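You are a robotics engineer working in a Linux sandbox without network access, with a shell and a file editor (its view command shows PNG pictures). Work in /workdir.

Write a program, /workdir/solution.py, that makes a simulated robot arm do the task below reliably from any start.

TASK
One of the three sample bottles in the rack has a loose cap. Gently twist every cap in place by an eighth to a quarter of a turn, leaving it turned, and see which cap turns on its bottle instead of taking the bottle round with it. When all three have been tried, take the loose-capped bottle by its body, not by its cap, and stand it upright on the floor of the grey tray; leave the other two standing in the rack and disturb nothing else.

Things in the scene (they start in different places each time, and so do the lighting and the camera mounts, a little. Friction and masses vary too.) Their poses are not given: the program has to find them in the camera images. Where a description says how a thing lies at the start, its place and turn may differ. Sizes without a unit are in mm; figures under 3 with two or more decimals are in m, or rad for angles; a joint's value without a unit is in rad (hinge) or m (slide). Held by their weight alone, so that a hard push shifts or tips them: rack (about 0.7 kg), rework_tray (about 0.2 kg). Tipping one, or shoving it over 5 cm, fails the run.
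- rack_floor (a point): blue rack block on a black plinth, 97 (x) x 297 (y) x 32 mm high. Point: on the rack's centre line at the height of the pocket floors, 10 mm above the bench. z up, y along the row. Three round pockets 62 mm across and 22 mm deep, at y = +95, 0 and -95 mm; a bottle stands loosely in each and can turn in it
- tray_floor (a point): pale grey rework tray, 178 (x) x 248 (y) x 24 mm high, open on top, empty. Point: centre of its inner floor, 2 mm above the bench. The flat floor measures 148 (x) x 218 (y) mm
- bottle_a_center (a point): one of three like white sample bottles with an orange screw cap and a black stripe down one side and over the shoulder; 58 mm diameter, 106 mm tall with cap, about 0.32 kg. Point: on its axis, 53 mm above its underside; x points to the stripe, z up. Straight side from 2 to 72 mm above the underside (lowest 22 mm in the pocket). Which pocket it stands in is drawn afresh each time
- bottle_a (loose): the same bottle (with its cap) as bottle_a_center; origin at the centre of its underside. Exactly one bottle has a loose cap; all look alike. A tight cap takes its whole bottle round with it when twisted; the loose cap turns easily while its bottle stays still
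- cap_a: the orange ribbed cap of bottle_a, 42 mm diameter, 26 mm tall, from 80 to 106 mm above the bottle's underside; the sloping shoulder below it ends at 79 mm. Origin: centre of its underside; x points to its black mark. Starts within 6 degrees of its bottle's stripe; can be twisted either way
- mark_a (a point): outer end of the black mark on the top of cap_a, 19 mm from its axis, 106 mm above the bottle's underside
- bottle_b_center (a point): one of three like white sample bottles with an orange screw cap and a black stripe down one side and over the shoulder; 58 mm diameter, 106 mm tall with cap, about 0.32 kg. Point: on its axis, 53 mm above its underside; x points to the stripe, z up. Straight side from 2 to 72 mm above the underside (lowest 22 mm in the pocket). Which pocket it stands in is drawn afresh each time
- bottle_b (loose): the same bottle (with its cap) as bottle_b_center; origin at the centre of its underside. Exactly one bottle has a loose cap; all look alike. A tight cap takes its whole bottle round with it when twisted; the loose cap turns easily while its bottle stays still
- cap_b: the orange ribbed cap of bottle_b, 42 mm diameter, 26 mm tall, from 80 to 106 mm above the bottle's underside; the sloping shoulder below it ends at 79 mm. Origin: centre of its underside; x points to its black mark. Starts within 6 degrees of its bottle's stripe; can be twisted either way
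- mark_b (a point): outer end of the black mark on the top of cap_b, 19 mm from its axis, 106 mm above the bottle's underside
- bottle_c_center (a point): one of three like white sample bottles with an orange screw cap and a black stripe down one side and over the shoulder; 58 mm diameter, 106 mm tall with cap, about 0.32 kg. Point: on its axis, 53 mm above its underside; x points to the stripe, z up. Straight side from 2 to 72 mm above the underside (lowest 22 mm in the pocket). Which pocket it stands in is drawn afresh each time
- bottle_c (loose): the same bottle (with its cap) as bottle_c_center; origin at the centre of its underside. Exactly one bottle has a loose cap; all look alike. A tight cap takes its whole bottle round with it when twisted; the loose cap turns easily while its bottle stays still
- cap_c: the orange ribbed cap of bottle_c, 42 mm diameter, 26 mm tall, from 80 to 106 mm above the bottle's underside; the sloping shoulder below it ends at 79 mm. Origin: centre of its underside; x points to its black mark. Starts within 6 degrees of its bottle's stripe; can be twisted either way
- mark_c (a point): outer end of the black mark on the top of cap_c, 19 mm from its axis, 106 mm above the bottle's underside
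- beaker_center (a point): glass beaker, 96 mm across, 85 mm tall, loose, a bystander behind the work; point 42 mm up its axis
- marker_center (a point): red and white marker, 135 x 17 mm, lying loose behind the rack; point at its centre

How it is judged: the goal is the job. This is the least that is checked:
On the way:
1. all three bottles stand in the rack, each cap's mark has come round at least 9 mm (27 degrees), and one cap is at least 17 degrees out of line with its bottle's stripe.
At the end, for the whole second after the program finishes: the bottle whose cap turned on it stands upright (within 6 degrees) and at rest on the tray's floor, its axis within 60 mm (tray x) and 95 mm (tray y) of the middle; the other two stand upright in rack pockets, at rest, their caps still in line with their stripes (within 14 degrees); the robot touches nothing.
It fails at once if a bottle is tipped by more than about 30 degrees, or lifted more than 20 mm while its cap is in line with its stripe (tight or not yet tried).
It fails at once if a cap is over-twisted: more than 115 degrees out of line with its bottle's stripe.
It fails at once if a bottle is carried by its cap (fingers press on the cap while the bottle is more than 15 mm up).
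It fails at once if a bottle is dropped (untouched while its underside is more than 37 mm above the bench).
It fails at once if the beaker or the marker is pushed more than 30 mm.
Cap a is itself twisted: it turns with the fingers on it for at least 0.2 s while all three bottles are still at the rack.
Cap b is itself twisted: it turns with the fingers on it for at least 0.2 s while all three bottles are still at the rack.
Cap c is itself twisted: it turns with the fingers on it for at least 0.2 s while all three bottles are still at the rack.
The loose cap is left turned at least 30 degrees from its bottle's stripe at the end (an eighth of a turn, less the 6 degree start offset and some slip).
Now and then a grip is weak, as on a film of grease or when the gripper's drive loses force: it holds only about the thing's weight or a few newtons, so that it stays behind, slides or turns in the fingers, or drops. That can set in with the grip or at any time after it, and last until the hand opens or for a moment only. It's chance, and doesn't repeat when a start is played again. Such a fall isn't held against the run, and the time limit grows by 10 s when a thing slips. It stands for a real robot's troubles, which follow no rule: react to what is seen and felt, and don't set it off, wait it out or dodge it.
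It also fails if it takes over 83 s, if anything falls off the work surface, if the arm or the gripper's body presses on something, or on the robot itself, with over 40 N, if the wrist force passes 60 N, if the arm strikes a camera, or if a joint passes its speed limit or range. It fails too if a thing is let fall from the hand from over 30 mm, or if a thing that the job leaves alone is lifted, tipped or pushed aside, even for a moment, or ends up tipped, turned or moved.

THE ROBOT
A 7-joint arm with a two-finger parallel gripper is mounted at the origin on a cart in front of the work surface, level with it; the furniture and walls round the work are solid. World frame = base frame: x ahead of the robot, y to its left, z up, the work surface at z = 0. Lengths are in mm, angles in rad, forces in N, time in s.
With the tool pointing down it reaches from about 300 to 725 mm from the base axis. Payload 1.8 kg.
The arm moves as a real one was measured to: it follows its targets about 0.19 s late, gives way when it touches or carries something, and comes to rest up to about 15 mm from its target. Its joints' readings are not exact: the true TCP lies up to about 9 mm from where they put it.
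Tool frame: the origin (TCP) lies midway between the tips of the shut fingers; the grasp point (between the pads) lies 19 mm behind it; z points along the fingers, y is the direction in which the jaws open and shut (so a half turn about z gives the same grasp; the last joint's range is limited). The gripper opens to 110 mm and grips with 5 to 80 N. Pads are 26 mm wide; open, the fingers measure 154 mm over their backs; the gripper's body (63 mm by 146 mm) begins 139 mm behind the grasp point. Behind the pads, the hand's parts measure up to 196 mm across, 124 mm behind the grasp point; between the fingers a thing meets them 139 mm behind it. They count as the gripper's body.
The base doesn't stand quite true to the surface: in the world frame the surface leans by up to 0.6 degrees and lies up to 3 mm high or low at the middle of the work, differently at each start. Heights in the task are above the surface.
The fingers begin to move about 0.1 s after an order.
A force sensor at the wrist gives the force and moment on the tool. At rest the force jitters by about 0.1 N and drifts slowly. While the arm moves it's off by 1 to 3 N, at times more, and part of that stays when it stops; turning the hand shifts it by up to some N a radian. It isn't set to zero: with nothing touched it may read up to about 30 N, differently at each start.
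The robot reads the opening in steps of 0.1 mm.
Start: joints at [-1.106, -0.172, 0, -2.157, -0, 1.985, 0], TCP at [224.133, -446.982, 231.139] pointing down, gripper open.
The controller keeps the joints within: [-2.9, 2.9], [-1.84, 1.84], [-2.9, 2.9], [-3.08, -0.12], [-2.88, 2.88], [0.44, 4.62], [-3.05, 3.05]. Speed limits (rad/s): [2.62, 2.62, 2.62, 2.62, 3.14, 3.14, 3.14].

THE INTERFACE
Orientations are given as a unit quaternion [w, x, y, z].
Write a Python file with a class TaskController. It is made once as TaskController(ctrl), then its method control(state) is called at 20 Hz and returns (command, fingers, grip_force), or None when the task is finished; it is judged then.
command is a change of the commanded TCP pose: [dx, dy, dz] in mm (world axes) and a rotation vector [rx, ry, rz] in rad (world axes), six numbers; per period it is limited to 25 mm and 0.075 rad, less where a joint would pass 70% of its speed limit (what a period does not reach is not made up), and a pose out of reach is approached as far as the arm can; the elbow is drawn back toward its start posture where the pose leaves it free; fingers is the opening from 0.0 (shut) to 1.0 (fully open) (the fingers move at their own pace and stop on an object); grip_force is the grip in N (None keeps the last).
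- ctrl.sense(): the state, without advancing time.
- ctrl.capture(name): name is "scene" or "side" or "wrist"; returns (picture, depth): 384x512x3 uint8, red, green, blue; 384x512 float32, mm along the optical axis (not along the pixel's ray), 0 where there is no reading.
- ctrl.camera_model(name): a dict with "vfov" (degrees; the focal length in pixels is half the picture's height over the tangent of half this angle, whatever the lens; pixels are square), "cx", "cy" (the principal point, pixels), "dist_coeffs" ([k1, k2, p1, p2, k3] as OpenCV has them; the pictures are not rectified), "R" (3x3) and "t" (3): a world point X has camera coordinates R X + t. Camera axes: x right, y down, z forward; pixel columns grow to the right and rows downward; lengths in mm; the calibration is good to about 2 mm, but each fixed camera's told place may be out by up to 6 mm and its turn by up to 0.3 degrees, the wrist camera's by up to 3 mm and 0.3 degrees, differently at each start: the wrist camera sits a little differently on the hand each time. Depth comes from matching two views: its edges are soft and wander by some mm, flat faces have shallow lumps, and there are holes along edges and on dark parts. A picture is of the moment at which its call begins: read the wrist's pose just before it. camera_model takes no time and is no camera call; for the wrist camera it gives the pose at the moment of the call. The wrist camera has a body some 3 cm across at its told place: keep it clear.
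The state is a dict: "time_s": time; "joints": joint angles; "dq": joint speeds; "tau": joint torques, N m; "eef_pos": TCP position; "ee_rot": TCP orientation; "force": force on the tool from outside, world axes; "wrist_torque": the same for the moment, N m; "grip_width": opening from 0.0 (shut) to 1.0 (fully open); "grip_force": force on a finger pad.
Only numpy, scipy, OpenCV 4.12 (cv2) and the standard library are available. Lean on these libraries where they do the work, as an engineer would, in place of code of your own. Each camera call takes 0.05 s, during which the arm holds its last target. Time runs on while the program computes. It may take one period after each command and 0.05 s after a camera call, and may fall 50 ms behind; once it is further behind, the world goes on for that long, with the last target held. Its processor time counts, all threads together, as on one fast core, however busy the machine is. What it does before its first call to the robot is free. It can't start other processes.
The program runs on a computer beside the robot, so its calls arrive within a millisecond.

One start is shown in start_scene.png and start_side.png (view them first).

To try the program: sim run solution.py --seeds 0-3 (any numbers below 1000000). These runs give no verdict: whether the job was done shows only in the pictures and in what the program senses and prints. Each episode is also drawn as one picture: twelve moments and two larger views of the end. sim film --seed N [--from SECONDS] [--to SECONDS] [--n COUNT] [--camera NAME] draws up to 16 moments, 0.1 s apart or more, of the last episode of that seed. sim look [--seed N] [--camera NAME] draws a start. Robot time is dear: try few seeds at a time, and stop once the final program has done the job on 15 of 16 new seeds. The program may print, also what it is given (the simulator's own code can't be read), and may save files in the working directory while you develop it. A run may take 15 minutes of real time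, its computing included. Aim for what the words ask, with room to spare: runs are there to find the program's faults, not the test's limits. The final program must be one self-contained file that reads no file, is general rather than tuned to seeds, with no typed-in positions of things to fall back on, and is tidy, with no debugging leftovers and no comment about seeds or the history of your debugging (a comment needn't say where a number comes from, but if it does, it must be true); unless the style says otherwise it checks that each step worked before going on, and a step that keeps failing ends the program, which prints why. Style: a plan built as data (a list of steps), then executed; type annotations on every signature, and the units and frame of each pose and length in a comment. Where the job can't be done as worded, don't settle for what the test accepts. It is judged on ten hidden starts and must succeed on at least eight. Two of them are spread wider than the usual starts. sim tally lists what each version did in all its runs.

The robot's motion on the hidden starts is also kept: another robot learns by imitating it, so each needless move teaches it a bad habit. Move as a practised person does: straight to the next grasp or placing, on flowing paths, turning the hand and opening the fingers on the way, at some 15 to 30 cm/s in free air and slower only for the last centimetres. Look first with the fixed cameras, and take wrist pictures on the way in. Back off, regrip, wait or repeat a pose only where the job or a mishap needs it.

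View /workdir/start_scene.png

View /workdir/start_side.png

```bash
cd /workdir; ls -la; sim --help; sim run --help; sim look --help; sim film --help; python3 -V; nproc
```

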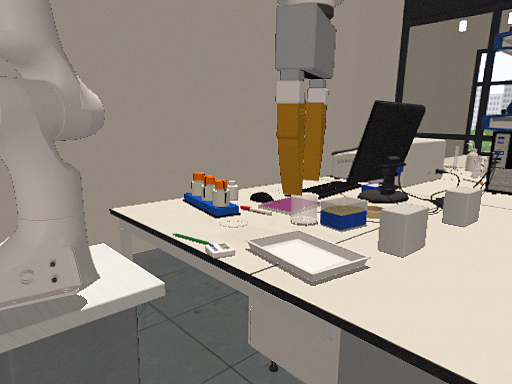

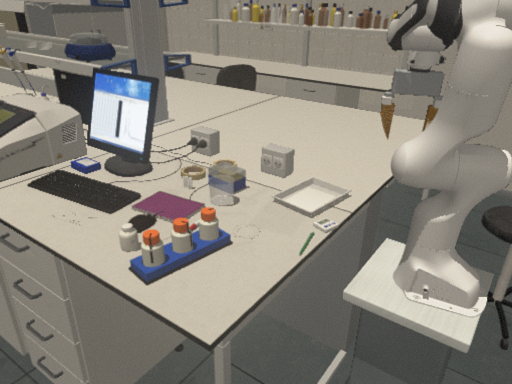

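```text
total 648
drwxr-xr-x  3 agent agent   4096 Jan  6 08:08 .
drwxr-xr-x 23 root  root    4096 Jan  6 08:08 ..
drwxr-xr-x  2 agent agent   4096 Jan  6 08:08 pics
-rw-r--r--  1 agent agent 317360 Jan  1  1970 start_scene.png
-rw-r--r--  1 agent agent 330727 Jan  1  1970 start_side.png
usage: sim [-h] {run,look,film,tally} ...

positional arguments:
  {run,look,film,tally}

options:
  -h, --help            show this help message and exit
usage: sim run [-h] [--seeds SEEDS] [--film] program

positional arguments:
  program

options:
  -h, --help     show this help message and exit
  --seeds SEEDS
  --film
usage: sim look [-h] [--seed SEED] [--camera CAMERA]

options:
  -h, --help       show this help message and exit
  --seed SEED
  --camera CAMERA
usage: sim film [-h] [--seed SEED] [--from START] [--to STOP] [--n N]
                [--camera CAMERA]

options:
  -h, --help       show this help message and exit
  --seed SEED
  --from START
  --to STOP
  --n N
  --camera CAMERA
Python 3.13.15
4
```

```bash
cd /workdir; mkdir -p data; cat > probe.py <<'E'
import numpy as np, pickle, time, os
class TaskController:
    def __init__(s, ctrl):
        d={'state':ctrl.sense()}
        for n in ('scene','side','wrist'):
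            d[n]=(ctrl.camera_model(n),)+tuple(ctrl.capture(n))
        k=len(os.listdir('/workdir/data'))
        pickle.dump(d,open(f'/workdir/data/s{k}_{time.time_ns()}.pkl','wb'))
        print(d['state']); 
        for n in ('scene','side','wrist'): print(n,d[n][0])
    def control(s,st): return None
E
sim run probe.py --seeds 0-1; ls data pics; python3 -c "import cv2,scipy,numpy;print(cv2.__version__,scipy.__version__,numpy.__version__)"
```

```text
seed 0: ran (1.45 s)
  peaks (forces smoothed over 0.04 s; joint_speed as a share of its limit): {'wrist_N': 0.05, 'joint_speed': 0.0}
  printed:
    {'time_s': 0.0, 'joints': array([-1.10600444e+00, -1.72415706e-01,  1.47922013e-04, -2.15573984e+00,
           -2.63373807e-07,  1.98526317e+00,  1.91737864e-05]), 'dq': array([-0.00253013, -0.00105893, -0.00204594, -0.00037765,  0.00118362,
            0.00377174,  0.00071949]), 'tau': array([-8.31387003e-02, -2.66415961e+01, -2.33992537e-01,  2.49207195e+01,
            7.59946402e-01,  2.58129258e+00,  3.70721725e-03]), 'eef_pos': array([ 224.45060018, -447.4631006 ,  231.96332202]), 'ee_rot': array([ 5.20064929e-04,  8.50984328e-01, -5.25190188e-01,  8.18324697e-04]), 'force': array([  5.76749126,  11.19020026, -18.75028808]), 'wrist_torque': array([ 0.33206882, -0.01005848,  0.09441331]), 'grip_force': 0.0, 'grip_width': 0.9995294117647058}
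    scene {'vfov': 54.76199305204287, 'cx': 258.52897192387206, 'cy': 193.15583012952084, 'dist_coeffs': array([0.03861194, 0.        , 0.        , 0.        , 0.        ]), 'R': array([[ 0.73709021, -0.67484995, -0.03571503],
           [-0.16020958, -0.12315432, -0.97937016],
           [ 0.65652945,  0.72760604, -0.19889327]]), 't': array([-397.10036272,  184.27034294,  794.71448772])}
    side {'vfov': 50.057174842477494, 'cx': 249.23347415894207, 'cy': 198.733266860278, 'dist_coeffs': array([0.0234143, 0.       , 0.       , 0.       , 0.       ]), 'R': array([[-0.81798159, -0.57498501, -0.01727301],
           [-0.24322904,  0.37292001, -0.89541627],
           [ 0.52129239, -0.72823273, -0.44489475]]), 't': array([ 453.17471078,  217.41163925, 1093.52756209])}
    wrist {'vfov': 58.411658415672974, 'cx': 258.4138956374772, 'cy': 187.51131976321898, 'dist_coeffs': array([-0.05058506,  0.        ,  0.        ,  0.        ,  0.        ]), 'R': array([[-8.93339024e-01, -4.49383298e-01, -1.98415513e-04],
           [-4.37858182e-01,  8.70328468e-01,  2.25407566e-01],
           [-1.01121708e-01,  2.01452253e-01, -9.74264538e-01]]), 't': array([-11.93356794, 458.78359569, 571.84409918])}
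seed 1: ran (1.45 s)
  peaks (forces smoothed over 0.04 s; joint_speed as a share of its limit): {'wrist_N': 0.05, 'joint_speed': 0.0}
  printed:
    {'time_s': 0.0, 'joints': array([-1.10599781e+00, -1.72406021e-01,  1.06126955e-04, -2.15575307e+00,
            3.37912739e-06,  1.98529459e+00, -5.29111807e-06]), 'dq': array([-0.00214264, -0.00021267,  0.00269638,  0.00179783,  0.00152373,
            0.00183007,  0.00128874]), 'tau': array([ 1.92429819e-01, -2.66881276e+01,  9.07638805e-02,  2.49162150e+01,
            7.82374878e-01,  2.57730029e+00,  2.96818539e-03]), 'eef_pos': array([ 224.43865093, -447.47392616,  231.95499726]), 'ee_rot': array([ 5.17853516e-04,  8.50981293e-01, -5.25195098e-01,  8.24689922e-04]), 'force': array([  1.69543765, -10.59302238,  -4.83299388]), 'wrist_torque': array([ 0.02495988, -0.0019897 , -0.00170649]), 'grip_force': 0.0, 'grip_width': 0.9995294117647058}
    scene {'vfov': 54.76199305204287, 'cx': 258.52897192387206, 'cy': 193.15583012952084, 'dist_coeffs': array([0.03861194, 0.        , 0.        , 0.        , 0.        ]), 'R': array([[ 0.736988  , -0.67584291, -0.00922162],
           [-0.15078268, -0.1510942 , -0.97695196],
           [ 0.65887272,  0.72139233, -0.21326002]]), 't': array([-406.55682114,  179.01574271,  769.93317136])}
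    side {'vfov': 50.057174842477494, 'cx': 249.23347415894207, 'cy': 198.733266860278, 'dist_coeffs': array([0.0234143, 0.       , 0.       , 0.       , 0.       ]), 'R': array([[-8.27813614e-01, -5.61003042e-01,  4.56505598e-04],
           [-2.60497842e-01,  3.83668527e-01, -8.85968022e-01],
           [ 4.96855608e-01, -7.33535308e-01, -4.63746112e-01]]), 't': array([ 450.32915362,  218.20605724, 1112.57847061])}
    wrist {'vfov': 58.411658415672974, 'cx': 258.4138956374772, 'cy': 187.51131976321898, 'dist_coeffs': array([-0.05058506,  0.        ,  0.        ,  0.        ,  0.        ]), 'R': array([[-8.93352602e-01, -4.49356303e-01, -2.02518330e-04],
           [-4.37832645e-01,  8.70341155e-01,  2.25408182e-01],
           [-1.01112327e-01,  2.01457655e-01, -9.74264395e-01]]), 't': array([-11.93304912, 458.78251036, 571.84456426])}
2 run
data:
s0_1799222970661404282.pkl
s1_1799222971558435405.pkl

pics:
4.12.0 1.16.1 2.3.5
```

```bash
cd /workdir; sim run probe.py --seeds 2-7 >/dev/null; cat > show.py <<'E'
import pickle,glob,cv2,numpy as np
fs=sorted(glob.glob('data/s*.pkl'))
D=[pickle.load(open(f,'rb')) for f in fs]
for n in ('scene','side'):
    ims=[d[n][1] for d in D]
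    cv2.imwrite(f'/tmp/{n}.png',np.vstack([np.hstack(ims[i:i+3]+[ims[0]*0]*(3-len(ims[i:i+3]))) for i in range(0,len(ims),3)])[...,::-1])
d=D[0]
dep=[cv2.applyColorMap(np.clip(d[n][2]/2000*255,0,255).astype('u1'),cv2.COLORMAP_TURBO) for n in ('scene','side','wrist')]
cv2.imwrite('/tmp/d.png',np.vstack([np.hstack([d[n][1][...,::-1] for n in ('scene','side','wrist')]),np.hstack(dep)]))
for n in ('scene','side','wrist'):
    m=d[n][0]; print(n,-m['R'].T@m['t'])
E
python3 show.py; sim tally
```

View /tmp/side.png

View /tmp/scene.png

View /tmp/d.png

```text
scene [-180.66799161 -803.14419358  335.33662856]
side [-123.16004165  985.03281963  709.07195099]
wrist [ 248.03007431 -519.86195594  453.71204982]
version 1, probe.py: 8 runs, on seeds 0-7; peak wrist force 0 N, highest fall 0 mm, largest shift of a thing to be left alone 0 mm
The program as it stands hasn't run.
```

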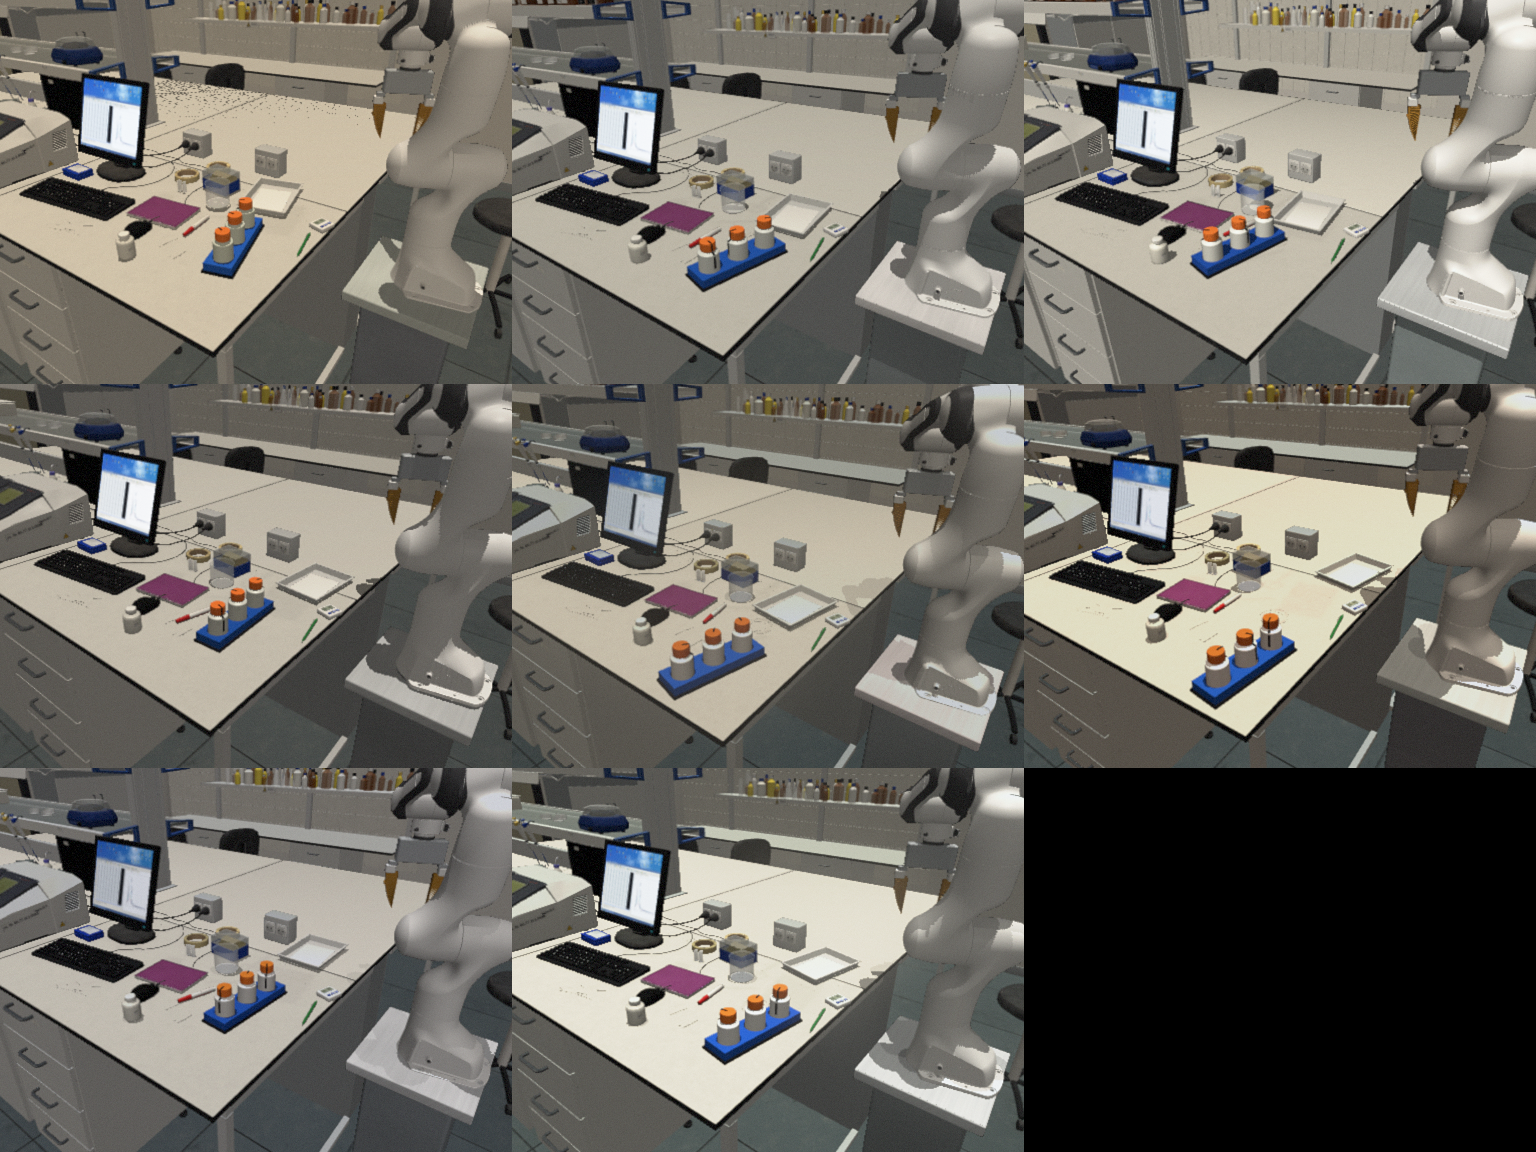

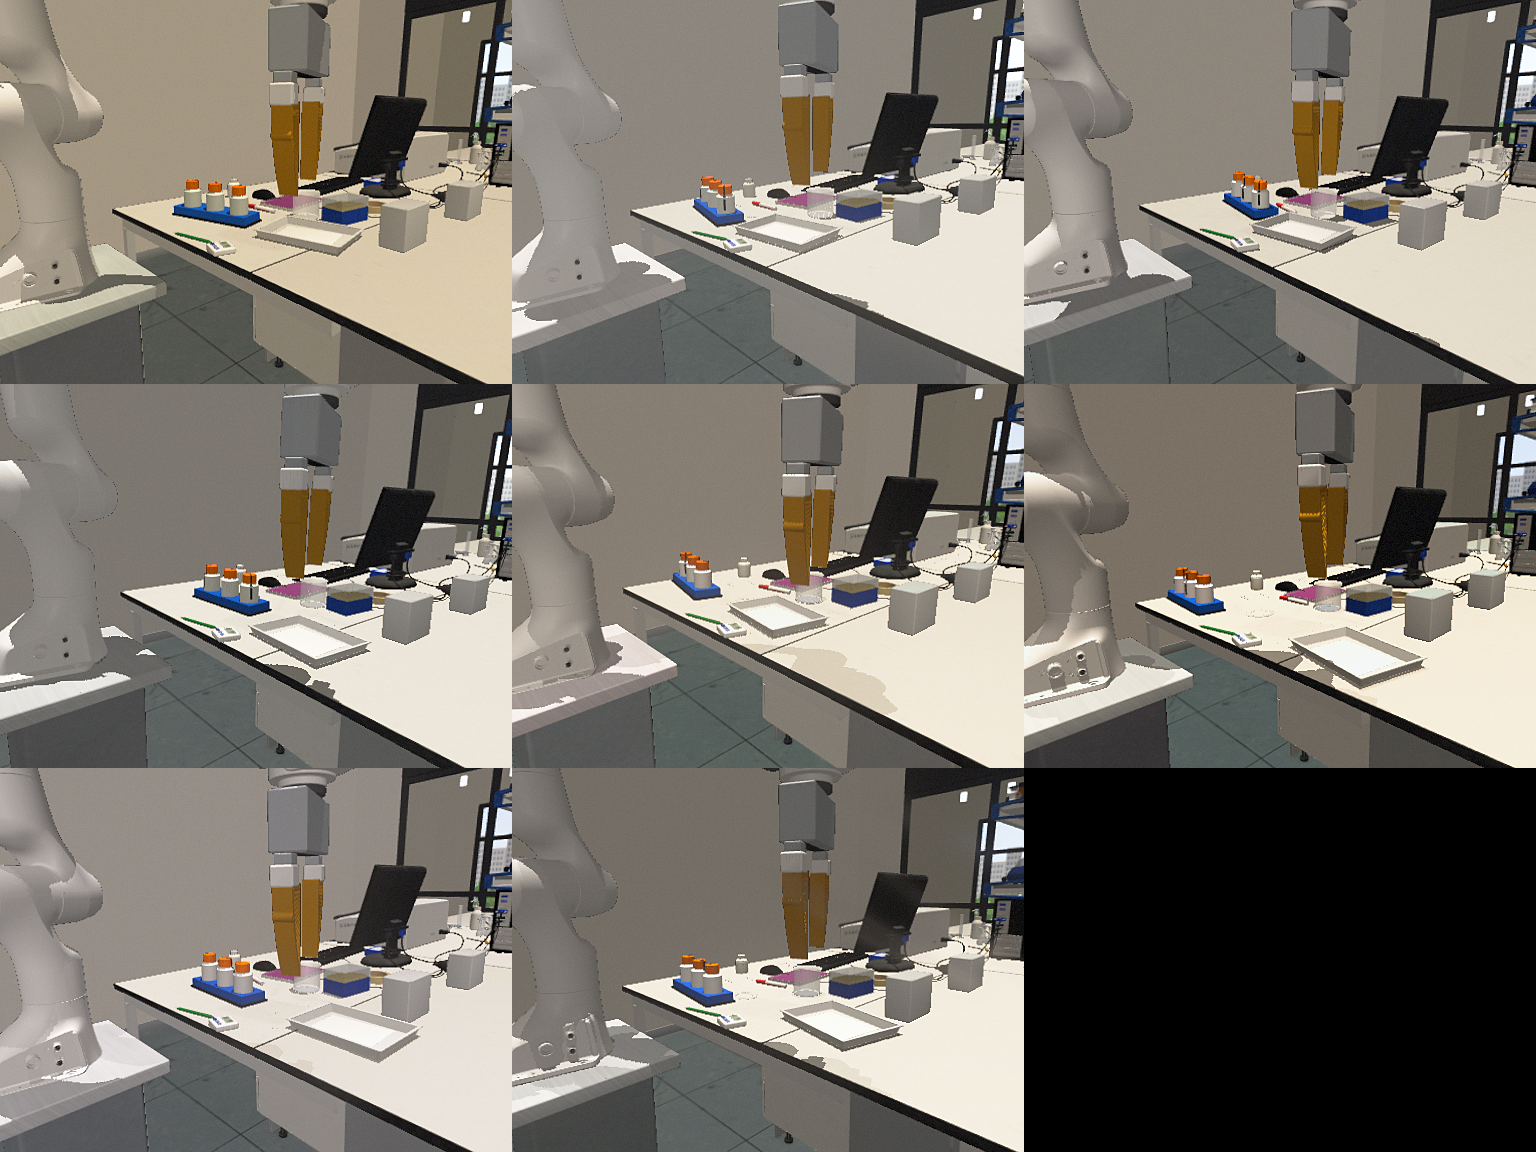

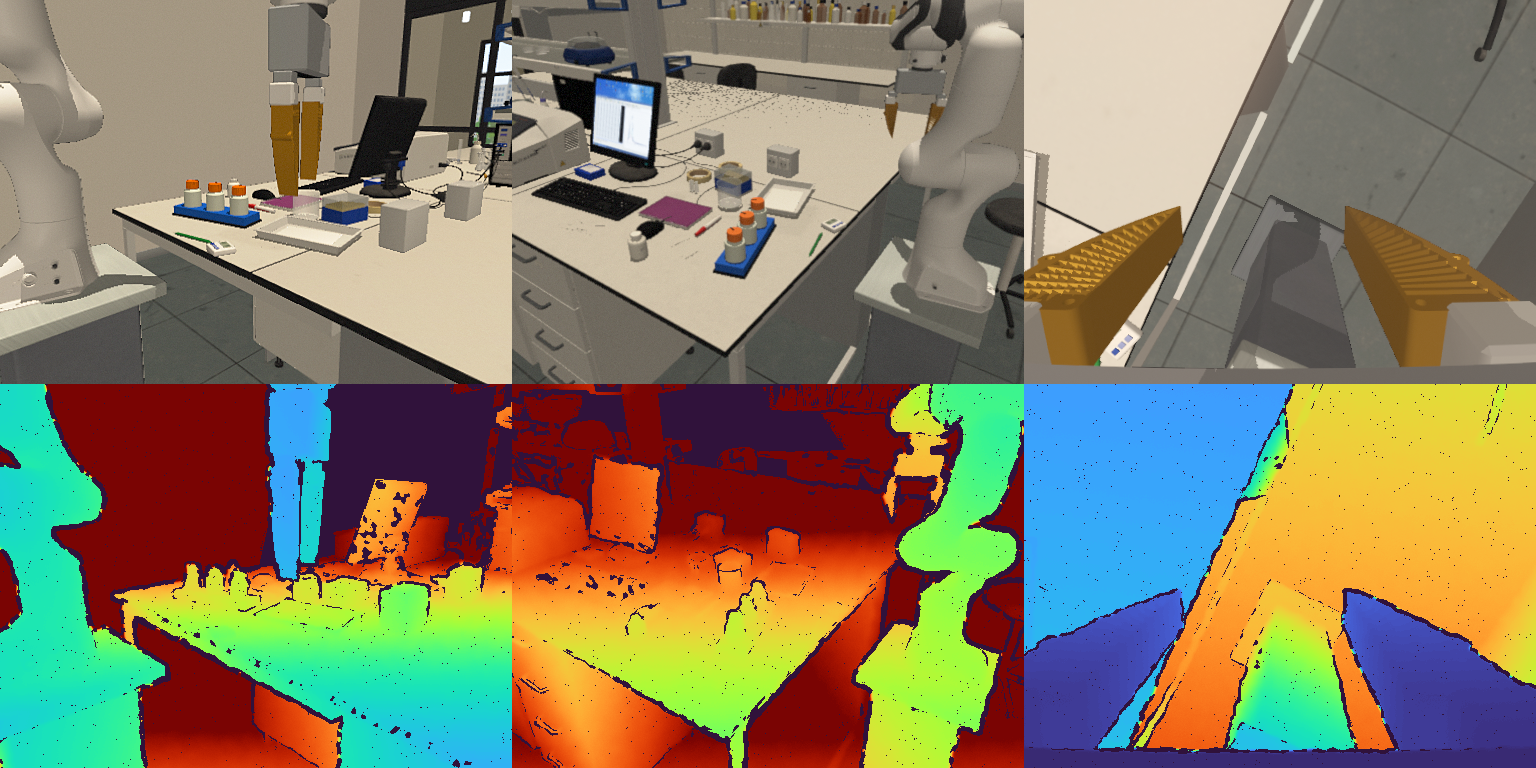

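```bash
cd /workdir; cat > top.py <<'E'
import pickle,glob,cv2,numpy as np
from scipy.spatial.transform import Rotation as Ro
fs=sorted(glob.glob('data/s*.pkl'))
D=[pickle.load(open(f,'rb')) for f in fs]
def K(m):
    f=192/np.tan(np.radians(m['vfov'])/2); return np.array([[f,0,m['cx']],[0,f,m['cy']],[0,0,1]])
def cloud(m,dep):
    u,v=np.meshgrid(np.arange(512.),np.arange(384.))
    n=cv2.undistortPoints(np.stack([u,v],-1).reshape(-1,1,2),K(m),m['dist_coeffs']).reshape(384,512,2)
    P=np.dstack([n*dep[...,None],dep]); return (P-m['t'])@m['R']
def ortho(m,im,z):
    x,y=np.meshgrid(np.arange(850,200,-2.),np.arange(550,-550,-2.),indexing='ij')
    P=np.stack([x,y,x*0+z],-1).reshape(-1,3)
    uv=cv2.projectPoints(P,cv2.Rodrigues(m['R'])[0],m['t'],K(m),m['dist_coeffs'])[0].reshape(x.shape+(2,)).astype('f4')
    return cv2.remap(im,uv,None,cv2.INTER_LINEAR)
if __name__=='__main__':
  rows=[]
  for d in D[:4]:
    r=[]
    for n in ('scene','side'):
        m,im,dep=d[n]; P=cloud(m,dep)[dep>0]
        H=np.full((325,550),-20.)
        i=((850-P[:,0])/2).astype(int); j=((550-P[:,1])/2).astype(int); ok=(i>=0)&(i<325)&(j>=0)&(j<550)
        np.maximum.at(H,(i[ok],j[ok]),P[ok,2]); H=cv2.dilate(H,np.ones((2,2)))
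        r.append(cv2.applyColorMap(np.clip((H+20)/70*255,0,255).astype('u1'),cv2.COLORMAP_TURBO))
    r.append(ortho(*d['side'][:2],10)[...,::-1])
    rows.append(np.hstack(r))
  cv2.imwrite('/tmp/t.png',np.vstack(rows))
  for d in D:
    s=d['state'];R=Ro.from_quat(s['ee_rot'],scalar_first=True).as_matrix();m=d['wrist'][0]
    print(R.T@(-m['R'].T@m['t']-s['eef_pos']),(m['R']@R).round(3).tolist())
  print(R)
  cv2.imwrite('/tmp/w.png',np.vstack([np.hstack([d['wrist'][1][150:,:,::-1] for d in D[i:i+2]]) for i in range(0,8,2)]))
E
python3 top.py
```

View /tmp/t.png

View /tmp/w.png

```text
[  75.71370918   11.37027272 -221.60984547] [[0.001, 1.0, 0.0], [-0.974, 0.001, -0.227], [-0.227, 0.0, 0.974]]
[  75.71700144   11.37025005 -221.60175215] [[0.001, 1.0, 0.0], [-0.974, 0.001, -0.227], [-0.227, 0.0, 0.974]]
[  75.71021913   11.38394798 -221.60220187] [[0.001, 1.0, 0.0], [-0.974, 0.001, -0.227], [-0.227, 0.0, 0.974]]
[  75.71290239   11.36966011 -221.60469554] [[0.001, 1.0, 0.0], [-0.974, 0.001, -0.227], [-0.227, 0.0, 0.974]]
[  75.71029376   11.37611987 -221.60065623] [[0.001, 1.0, 0.0], [-0.974, 0.001, -0.227], [-0.227, 0.0, 0.974]]
[  75.72008531   11.37578601 -221.61130964] [[0.001, 1.0, 0.0], [-0.974, 0.001, -0.227], [-0.227, 0.0, 0.974]]
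[  75.7136393    11.36158818 -221.59763981] [[0.001, 1.0, 0.0], [-0.974, 0.001, -0.227], [-0.227, 0.0, 0.974]]
[  75.71856786   11.3646474  -221.62143189] [[0.001, 1.0, 0.0], [-0.974, 0.001, -0.227], [-0.227, 0.0, 0.974]]
[[ 4.48388771e-01 -8.93838245e-01  8.37478276e-04]
 [-8.93836587e-01 -4.48389553e-01 -1.72210042e-03]
 [ 1.91479572e-03  2.36017651e-05 -9.99998166e-01]]
```

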